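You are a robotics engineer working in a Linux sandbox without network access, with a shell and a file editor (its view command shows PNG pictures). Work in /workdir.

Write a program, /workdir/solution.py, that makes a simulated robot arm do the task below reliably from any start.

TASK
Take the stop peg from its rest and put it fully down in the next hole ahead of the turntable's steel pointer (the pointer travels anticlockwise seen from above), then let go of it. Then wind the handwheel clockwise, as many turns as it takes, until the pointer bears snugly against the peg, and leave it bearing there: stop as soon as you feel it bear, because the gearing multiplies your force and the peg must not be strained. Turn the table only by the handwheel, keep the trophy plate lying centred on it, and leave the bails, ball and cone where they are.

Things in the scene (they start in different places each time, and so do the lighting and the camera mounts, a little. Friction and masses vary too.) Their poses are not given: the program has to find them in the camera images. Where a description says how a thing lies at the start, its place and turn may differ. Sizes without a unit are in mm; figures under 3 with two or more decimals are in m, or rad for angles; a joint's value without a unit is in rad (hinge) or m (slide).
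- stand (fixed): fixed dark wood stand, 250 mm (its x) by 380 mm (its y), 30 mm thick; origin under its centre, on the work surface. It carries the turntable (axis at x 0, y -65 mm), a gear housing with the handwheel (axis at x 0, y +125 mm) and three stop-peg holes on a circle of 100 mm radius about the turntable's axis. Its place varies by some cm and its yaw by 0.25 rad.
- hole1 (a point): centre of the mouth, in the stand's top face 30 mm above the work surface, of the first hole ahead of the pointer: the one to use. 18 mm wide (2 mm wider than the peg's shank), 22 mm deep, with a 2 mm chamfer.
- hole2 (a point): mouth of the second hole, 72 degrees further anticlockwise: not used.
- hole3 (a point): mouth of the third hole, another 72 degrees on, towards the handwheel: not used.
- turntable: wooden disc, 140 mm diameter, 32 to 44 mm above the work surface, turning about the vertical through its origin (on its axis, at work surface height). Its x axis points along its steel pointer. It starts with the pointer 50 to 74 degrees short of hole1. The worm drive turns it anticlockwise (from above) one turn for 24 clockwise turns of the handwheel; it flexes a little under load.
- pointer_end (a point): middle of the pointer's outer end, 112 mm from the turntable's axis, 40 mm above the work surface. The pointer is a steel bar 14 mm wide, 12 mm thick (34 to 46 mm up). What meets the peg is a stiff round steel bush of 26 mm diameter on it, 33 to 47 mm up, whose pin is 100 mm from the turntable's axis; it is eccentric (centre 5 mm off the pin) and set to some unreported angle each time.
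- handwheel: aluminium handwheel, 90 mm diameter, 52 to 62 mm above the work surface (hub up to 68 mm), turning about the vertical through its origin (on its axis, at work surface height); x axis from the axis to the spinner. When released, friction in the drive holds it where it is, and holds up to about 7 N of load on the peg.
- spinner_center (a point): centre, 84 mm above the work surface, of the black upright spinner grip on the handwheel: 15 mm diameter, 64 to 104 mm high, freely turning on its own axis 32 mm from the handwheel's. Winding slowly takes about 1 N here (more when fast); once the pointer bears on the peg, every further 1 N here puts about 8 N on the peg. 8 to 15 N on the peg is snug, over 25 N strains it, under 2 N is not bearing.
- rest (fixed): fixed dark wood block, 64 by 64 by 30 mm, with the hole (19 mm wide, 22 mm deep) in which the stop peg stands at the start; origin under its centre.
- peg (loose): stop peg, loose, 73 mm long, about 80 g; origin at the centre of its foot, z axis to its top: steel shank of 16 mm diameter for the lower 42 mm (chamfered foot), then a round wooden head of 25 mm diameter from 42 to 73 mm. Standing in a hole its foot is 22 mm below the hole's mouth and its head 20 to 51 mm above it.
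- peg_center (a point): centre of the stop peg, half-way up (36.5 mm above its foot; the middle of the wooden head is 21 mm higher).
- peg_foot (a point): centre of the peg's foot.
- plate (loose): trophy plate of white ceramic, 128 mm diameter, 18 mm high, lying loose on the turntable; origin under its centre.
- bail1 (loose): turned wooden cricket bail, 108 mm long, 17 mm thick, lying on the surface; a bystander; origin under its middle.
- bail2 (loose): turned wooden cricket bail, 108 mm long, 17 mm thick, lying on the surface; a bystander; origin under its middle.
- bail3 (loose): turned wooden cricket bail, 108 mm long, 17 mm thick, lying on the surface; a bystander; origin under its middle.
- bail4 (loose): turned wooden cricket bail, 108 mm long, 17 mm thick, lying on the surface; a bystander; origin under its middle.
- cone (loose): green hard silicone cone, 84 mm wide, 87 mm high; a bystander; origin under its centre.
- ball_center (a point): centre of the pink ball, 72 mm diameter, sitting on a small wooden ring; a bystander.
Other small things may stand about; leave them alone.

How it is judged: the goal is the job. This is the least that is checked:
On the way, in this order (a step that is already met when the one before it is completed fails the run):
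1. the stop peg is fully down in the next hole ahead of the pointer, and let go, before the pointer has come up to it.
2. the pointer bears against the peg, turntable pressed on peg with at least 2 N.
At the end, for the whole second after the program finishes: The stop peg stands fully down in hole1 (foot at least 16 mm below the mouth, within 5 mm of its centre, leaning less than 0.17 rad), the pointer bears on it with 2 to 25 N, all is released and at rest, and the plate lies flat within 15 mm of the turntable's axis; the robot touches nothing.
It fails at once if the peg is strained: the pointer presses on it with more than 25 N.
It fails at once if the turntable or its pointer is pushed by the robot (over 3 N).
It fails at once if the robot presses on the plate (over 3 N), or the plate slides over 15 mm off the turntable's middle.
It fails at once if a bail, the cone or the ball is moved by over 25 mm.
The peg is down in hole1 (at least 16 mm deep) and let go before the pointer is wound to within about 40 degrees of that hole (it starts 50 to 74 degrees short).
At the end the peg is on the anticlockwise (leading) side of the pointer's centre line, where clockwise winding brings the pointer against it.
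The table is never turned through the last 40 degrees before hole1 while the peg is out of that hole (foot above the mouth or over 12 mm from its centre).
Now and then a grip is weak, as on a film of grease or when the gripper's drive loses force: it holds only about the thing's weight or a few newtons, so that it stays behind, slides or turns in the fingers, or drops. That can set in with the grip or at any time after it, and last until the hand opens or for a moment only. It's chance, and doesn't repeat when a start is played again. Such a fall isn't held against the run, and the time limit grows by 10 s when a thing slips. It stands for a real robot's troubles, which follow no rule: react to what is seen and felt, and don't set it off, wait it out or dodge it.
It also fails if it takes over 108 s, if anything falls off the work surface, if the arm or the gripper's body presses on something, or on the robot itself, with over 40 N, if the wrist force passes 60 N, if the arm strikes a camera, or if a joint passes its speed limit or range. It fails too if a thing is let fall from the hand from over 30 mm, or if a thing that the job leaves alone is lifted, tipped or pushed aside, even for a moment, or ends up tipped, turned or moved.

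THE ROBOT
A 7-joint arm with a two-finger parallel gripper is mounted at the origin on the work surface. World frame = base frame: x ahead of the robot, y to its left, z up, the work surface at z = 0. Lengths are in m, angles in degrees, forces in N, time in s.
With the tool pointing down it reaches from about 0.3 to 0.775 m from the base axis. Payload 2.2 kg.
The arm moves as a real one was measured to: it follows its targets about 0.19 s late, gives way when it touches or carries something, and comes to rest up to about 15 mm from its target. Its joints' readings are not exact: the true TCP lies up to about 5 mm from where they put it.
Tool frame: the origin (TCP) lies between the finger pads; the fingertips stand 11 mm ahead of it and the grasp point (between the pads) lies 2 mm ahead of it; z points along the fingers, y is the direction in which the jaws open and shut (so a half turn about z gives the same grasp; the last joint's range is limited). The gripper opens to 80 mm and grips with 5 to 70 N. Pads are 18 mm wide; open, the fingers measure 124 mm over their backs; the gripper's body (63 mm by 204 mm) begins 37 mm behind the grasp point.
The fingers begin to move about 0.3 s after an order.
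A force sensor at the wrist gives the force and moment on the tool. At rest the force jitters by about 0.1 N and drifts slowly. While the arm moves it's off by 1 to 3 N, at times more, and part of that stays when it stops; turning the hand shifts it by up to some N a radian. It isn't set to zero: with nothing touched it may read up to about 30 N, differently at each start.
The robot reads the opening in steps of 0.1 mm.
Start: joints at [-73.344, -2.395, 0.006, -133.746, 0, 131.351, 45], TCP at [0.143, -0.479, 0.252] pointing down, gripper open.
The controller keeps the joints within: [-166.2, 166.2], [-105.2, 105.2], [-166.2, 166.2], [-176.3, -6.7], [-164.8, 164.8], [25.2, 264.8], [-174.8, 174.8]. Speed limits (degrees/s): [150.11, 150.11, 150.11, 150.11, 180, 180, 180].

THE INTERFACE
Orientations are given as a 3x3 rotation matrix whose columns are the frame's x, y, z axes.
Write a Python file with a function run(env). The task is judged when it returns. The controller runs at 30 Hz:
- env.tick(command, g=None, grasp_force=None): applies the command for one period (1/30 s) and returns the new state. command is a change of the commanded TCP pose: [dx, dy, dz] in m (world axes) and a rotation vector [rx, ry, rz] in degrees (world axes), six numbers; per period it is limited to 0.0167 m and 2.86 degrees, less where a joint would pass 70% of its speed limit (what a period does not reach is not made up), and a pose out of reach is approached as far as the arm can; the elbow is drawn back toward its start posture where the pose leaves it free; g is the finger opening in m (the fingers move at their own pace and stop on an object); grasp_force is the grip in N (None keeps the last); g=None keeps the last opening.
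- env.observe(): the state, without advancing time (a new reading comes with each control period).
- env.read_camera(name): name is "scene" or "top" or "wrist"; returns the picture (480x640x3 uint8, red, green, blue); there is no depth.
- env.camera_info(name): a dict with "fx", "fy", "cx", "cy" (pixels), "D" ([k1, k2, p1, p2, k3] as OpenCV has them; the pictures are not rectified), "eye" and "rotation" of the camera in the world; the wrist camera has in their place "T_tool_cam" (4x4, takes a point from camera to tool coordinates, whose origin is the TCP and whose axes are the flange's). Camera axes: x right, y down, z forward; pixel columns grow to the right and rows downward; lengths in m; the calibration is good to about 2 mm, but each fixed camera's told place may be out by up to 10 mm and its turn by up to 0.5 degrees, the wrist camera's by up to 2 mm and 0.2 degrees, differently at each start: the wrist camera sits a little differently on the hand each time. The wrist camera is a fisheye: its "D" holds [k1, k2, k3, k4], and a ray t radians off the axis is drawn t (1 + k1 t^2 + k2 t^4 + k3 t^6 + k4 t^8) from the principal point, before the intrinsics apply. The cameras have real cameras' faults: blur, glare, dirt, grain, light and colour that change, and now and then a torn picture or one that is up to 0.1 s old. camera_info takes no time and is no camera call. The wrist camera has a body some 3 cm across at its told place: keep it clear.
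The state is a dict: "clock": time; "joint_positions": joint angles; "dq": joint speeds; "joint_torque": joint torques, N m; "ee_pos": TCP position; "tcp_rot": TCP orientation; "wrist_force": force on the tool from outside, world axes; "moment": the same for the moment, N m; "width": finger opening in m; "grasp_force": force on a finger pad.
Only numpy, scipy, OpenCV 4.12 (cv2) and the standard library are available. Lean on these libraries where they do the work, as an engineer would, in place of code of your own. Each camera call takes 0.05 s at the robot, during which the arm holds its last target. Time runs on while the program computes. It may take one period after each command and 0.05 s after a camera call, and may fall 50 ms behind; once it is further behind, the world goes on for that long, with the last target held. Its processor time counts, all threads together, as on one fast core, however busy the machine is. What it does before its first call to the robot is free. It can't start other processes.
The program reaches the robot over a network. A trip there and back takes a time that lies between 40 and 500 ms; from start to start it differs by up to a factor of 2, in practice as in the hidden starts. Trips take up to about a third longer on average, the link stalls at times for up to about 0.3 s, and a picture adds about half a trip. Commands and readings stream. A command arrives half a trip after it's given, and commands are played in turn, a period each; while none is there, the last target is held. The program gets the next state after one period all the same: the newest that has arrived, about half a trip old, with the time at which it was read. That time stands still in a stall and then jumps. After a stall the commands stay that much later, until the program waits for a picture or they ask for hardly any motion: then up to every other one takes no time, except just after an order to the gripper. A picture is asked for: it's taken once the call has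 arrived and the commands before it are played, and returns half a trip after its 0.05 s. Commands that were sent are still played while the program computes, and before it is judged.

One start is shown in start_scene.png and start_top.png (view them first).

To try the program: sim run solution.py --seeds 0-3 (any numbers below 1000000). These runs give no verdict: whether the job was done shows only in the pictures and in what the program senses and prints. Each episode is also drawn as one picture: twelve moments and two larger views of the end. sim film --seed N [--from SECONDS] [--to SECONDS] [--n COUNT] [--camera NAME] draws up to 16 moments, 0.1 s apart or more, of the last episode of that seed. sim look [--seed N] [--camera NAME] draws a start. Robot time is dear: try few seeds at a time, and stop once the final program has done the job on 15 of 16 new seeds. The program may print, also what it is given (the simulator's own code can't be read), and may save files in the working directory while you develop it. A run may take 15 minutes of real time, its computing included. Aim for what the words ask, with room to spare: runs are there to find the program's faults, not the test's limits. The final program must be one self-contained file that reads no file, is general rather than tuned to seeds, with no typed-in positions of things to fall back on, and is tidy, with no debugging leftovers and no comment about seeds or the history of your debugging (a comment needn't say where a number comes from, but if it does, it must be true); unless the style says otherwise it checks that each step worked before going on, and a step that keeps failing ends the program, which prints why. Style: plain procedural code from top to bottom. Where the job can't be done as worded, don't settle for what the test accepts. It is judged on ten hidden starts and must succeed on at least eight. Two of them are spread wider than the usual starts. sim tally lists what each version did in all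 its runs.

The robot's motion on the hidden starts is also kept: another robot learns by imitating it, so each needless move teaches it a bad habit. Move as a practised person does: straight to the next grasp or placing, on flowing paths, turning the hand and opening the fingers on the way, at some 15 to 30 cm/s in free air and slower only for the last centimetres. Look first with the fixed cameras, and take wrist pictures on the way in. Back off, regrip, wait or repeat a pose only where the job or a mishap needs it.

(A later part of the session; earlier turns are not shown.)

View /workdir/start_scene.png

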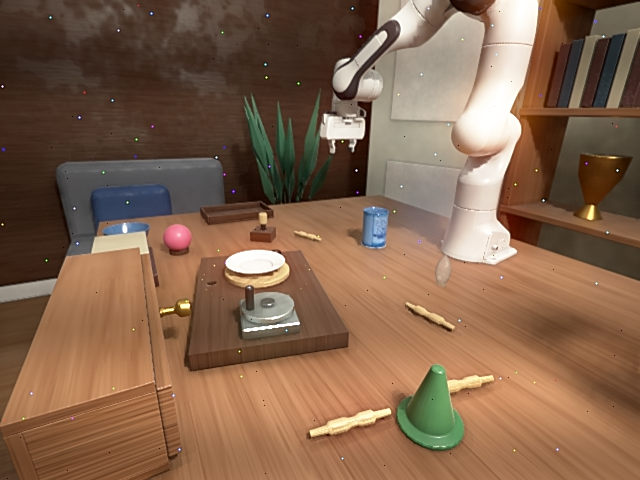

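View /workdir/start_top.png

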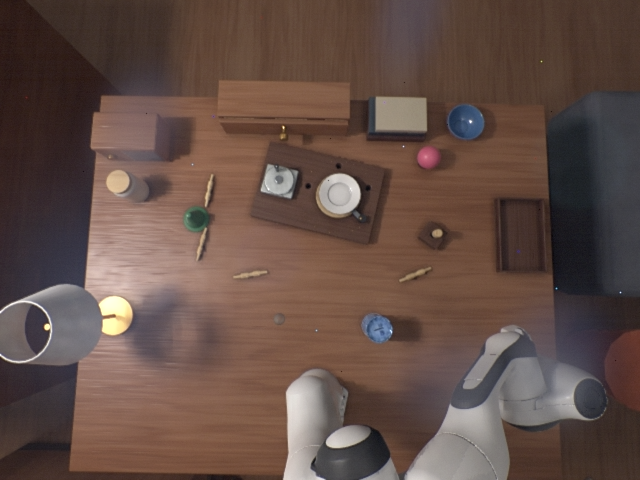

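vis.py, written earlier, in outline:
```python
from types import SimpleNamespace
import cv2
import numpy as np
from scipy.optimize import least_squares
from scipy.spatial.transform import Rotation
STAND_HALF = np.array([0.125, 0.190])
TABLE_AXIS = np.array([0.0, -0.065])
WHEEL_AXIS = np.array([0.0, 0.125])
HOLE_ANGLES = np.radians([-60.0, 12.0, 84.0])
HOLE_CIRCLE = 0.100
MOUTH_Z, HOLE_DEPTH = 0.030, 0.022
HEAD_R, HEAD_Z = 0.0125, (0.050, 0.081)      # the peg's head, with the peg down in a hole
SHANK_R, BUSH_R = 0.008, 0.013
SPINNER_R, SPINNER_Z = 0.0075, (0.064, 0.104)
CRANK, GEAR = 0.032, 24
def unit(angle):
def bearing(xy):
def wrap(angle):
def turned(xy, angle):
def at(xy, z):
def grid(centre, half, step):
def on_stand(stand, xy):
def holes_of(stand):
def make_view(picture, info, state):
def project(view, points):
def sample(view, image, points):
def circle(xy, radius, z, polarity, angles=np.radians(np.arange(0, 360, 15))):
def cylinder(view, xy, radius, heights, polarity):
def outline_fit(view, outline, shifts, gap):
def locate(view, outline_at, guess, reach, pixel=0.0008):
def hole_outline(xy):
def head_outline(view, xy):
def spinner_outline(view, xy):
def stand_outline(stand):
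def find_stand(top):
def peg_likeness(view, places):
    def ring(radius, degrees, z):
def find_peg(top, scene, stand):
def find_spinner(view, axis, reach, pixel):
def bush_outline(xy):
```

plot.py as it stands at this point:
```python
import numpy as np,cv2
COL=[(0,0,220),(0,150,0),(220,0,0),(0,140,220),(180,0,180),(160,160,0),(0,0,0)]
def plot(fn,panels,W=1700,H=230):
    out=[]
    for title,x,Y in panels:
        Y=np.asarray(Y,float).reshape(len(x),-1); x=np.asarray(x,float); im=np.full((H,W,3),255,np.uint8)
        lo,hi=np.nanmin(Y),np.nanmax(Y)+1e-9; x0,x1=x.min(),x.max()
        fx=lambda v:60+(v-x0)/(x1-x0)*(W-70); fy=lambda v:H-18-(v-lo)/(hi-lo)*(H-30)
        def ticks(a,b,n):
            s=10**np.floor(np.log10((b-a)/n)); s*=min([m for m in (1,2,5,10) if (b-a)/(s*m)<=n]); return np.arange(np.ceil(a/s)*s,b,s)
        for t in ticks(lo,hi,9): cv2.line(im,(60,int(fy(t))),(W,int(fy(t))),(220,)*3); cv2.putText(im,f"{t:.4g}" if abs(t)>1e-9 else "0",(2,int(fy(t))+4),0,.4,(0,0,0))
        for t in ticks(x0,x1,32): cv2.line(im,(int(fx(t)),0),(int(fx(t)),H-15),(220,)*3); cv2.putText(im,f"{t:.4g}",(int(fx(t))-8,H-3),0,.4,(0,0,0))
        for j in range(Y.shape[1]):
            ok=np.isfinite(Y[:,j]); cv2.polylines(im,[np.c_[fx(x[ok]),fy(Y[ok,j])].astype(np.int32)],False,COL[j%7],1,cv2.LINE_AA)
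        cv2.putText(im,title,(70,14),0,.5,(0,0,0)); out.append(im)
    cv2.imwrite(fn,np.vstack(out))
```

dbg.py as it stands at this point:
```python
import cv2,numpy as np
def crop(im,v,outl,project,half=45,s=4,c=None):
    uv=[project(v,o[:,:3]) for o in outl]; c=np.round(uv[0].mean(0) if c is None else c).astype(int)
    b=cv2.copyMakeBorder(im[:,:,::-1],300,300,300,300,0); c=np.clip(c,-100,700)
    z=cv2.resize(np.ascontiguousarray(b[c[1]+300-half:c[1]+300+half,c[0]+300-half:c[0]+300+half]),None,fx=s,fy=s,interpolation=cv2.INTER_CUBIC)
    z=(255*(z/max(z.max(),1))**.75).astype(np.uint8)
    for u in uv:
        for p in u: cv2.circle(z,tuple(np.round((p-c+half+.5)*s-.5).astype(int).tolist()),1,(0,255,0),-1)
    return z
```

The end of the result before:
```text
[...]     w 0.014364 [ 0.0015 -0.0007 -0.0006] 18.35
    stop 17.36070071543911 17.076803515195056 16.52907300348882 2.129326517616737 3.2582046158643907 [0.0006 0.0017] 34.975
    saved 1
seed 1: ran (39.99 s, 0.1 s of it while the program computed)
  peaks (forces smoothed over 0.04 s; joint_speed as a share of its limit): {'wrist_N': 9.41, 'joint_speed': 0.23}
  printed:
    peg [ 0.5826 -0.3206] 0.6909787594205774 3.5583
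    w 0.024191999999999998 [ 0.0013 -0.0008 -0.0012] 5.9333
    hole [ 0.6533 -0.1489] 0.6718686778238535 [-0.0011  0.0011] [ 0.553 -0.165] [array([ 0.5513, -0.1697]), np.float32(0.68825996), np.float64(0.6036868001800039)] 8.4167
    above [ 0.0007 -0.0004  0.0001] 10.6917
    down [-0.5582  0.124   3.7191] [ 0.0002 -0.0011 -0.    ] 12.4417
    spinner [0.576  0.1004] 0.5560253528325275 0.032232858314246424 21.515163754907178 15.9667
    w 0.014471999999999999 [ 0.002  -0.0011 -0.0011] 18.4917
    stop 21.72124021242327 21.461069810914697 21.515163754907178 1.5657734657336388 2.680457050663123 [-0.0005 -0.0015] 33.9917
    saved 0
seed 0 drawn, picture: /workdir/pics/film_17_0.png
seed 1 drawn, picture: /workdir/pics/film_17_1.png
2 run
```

```bash
cd /workdir; cat > wp.py <<'E'
import pickle,sys
from vis import *
from plot import plot
from scipy.ndimage import gaussian_filter1d as gf
P=[]
for k in sys.argv[1:]:
    d=pickle.load(open(f"runs/{k}.pkl","rb")); L=d["log"]; M=d["meta"]; g=lambda n:np.array([s[n] for s in L]); t=g("clock"); m=t>M["t0"]-1
    p=g("ee_pos")[m]; a=np.unwrap(bearing(p[:,:2]-M["centre"])); done=a[0]-a; F=g("wrist_force")[m]-M["zero"]
    ft=-(F[:,:2]*unit(a-np.pi/2)).sum(1); fr=(F[:,:2]*unit(a)).sum(1); t=t[m]
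    P+=[("ft fr fz",t,np.c_[ft,fr,F[:,2]]),("rate, rad err mm",t,np.c_[np.gradient(gf(done,2))*30,1e3*(np.linalg.norm(p[:,:2]-M["centre"],axis=1)-CRANK)])]
    e=done>M["togo"]-1.3
    P+=[("ft vs angle-togo",done[e]-M["togo"],np.c_[ft,gf(ft,3)][e])]
plot("pics/p.png",P,H=240)
E
python3 wp.py 1 0
cat > sh.py <<'E'
import pickle,sys,cv2,numpy as np
rows=[]
for k in sys.argv[1:]:
    d=pickle.load(open(f"runs/{k}.pkl","rb")); rows.append(np.hstack([cv2.resize(p["im"][200:420,250:430,::-1],None,fx=2,fy=2) for p in d["pics"][2:7]]))
cv2.imwrite("pics/z.png",np.vstack(rows))
E
python3 sh.py 1 0
```

View /workdir/pics/p.png

View /workdir/pics/z.png

View /workdir/pics/film_17_0.png

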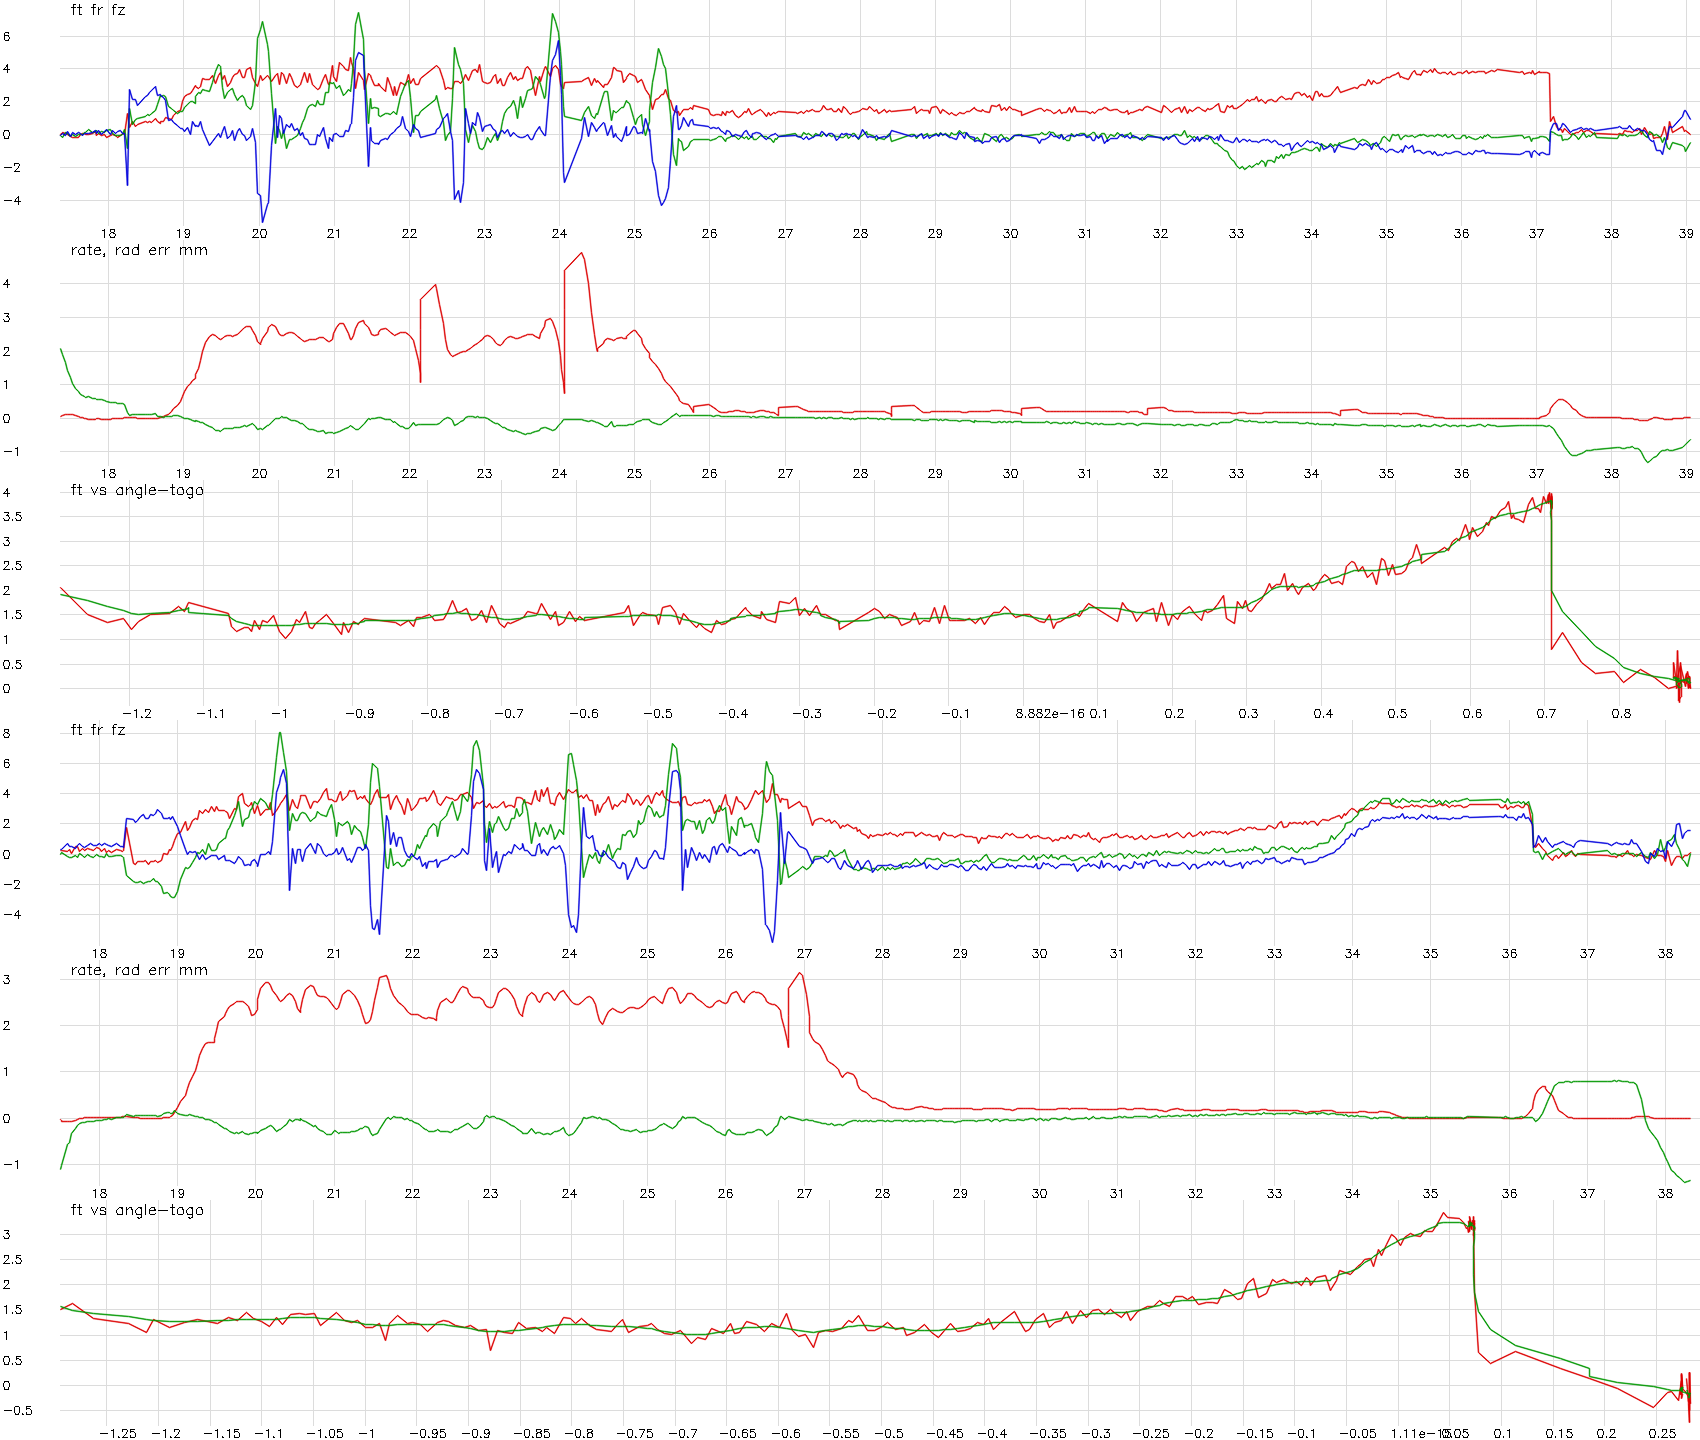

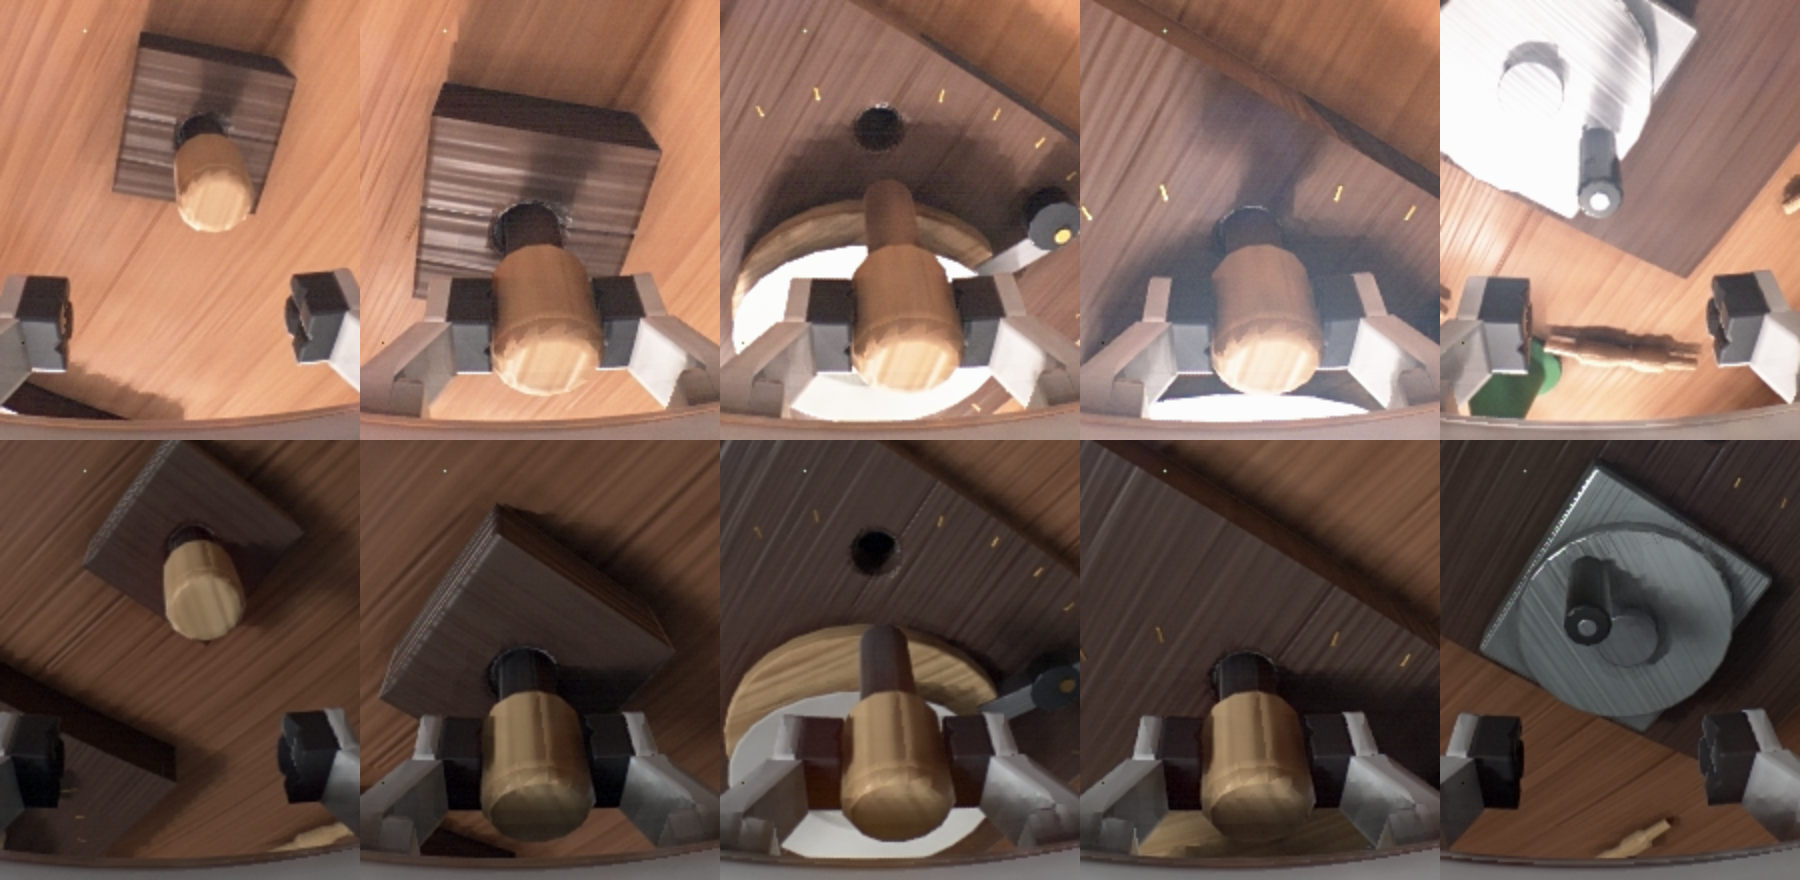

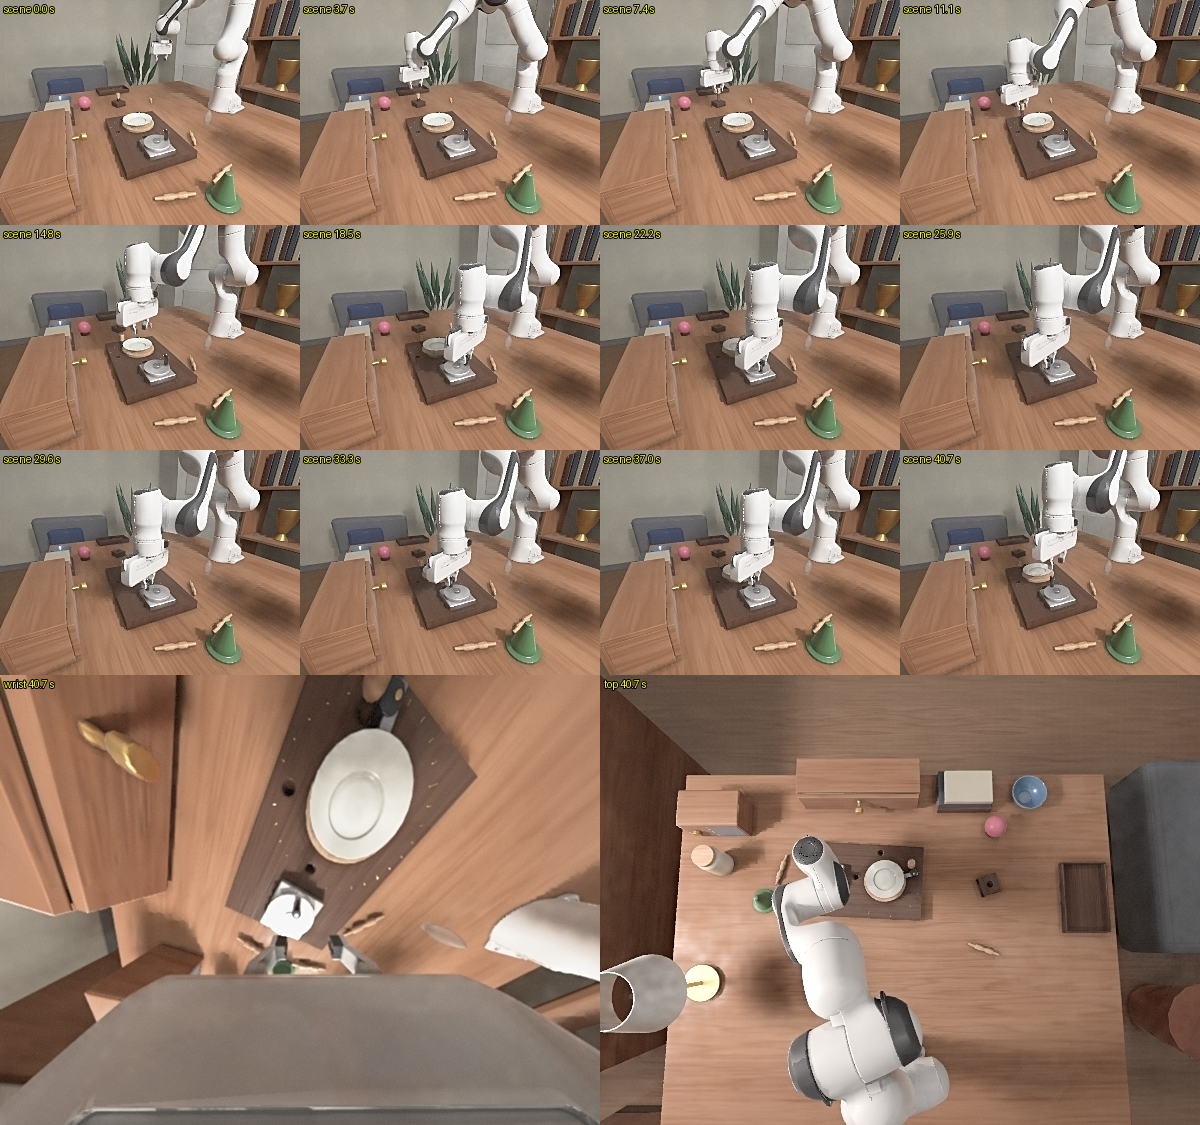

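```bash
cd /workdir; cat > a.py <<'E'
import pickle,sys
from vis import *
from plot import plot
from dbg import crop
np.set_printoptions(suppress=True,precision=4,linewidth=200)
P=[];T=[]
for k in (1,0):
    d=pickle.load(open(f"runs/{k}.pkl","rb")); L=d["log"]; M=d["meta"]; g=lambda n:np.array([s[n] for s in L]); t=g("clock"); m=t<19
    R=Rotation.from_matrix(g("tcp_rot")); R0=Rotation.from_euler("xz",[np.pi,M["stand"][2]-np.pi/3])
    P+=[("err",t[m],np.clip((g("ee_pos")-np.roll(g("des"),11,0))[m]*1e3,-6,6)),("rot",t[m],np.clip((R*R0.inv()).as_rotvec(degrees=True)[m],-2,2)),("F",t[m],(g("wrist_force")-L[0]["wrist_force"])[m])]
    V=[make_view(p["im"],p["info"],p["s"]) for p in d["pics"]]
    def ax(v,g): return locate(v, lambda p: np.vstack([circle(p, .045, .062, 0), circle(p, .012, .068, 0)]), g, 0.008)[0]
    a=ax(V[6],M["centre"]); s0,_=find_spinner(V[6],a,.002,.0007); a2=ax(V[-1],a); s1,_=find_spinner(V[-1],a2,.002,.0007)
    print("after release, angle - togo",wrap(bearing(s0-a)-bearing(s1-a2)-M["togo"]), wrap(bearing(s0-a)-bearing(s1-a)-M["togo"]))
    T.append(np.hstack([cv2.resize(p["im"][220:420,250:430,::-1],None,fx=2,fy=2) for p in d["pics"][7:]]))
plot("pics/p.png",P,H=200); cv2.imwrite("pics/z.png",np.vstack(T))
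E
python3 a.py
```

View /workdir/pics/p.png

View /workdir/pics/z.png

```text
after release, angle - togo 0.4486339340360068 0.43590843485314323
after release, angle - togo -0.05927361356875238 -0.1317146932762654
```

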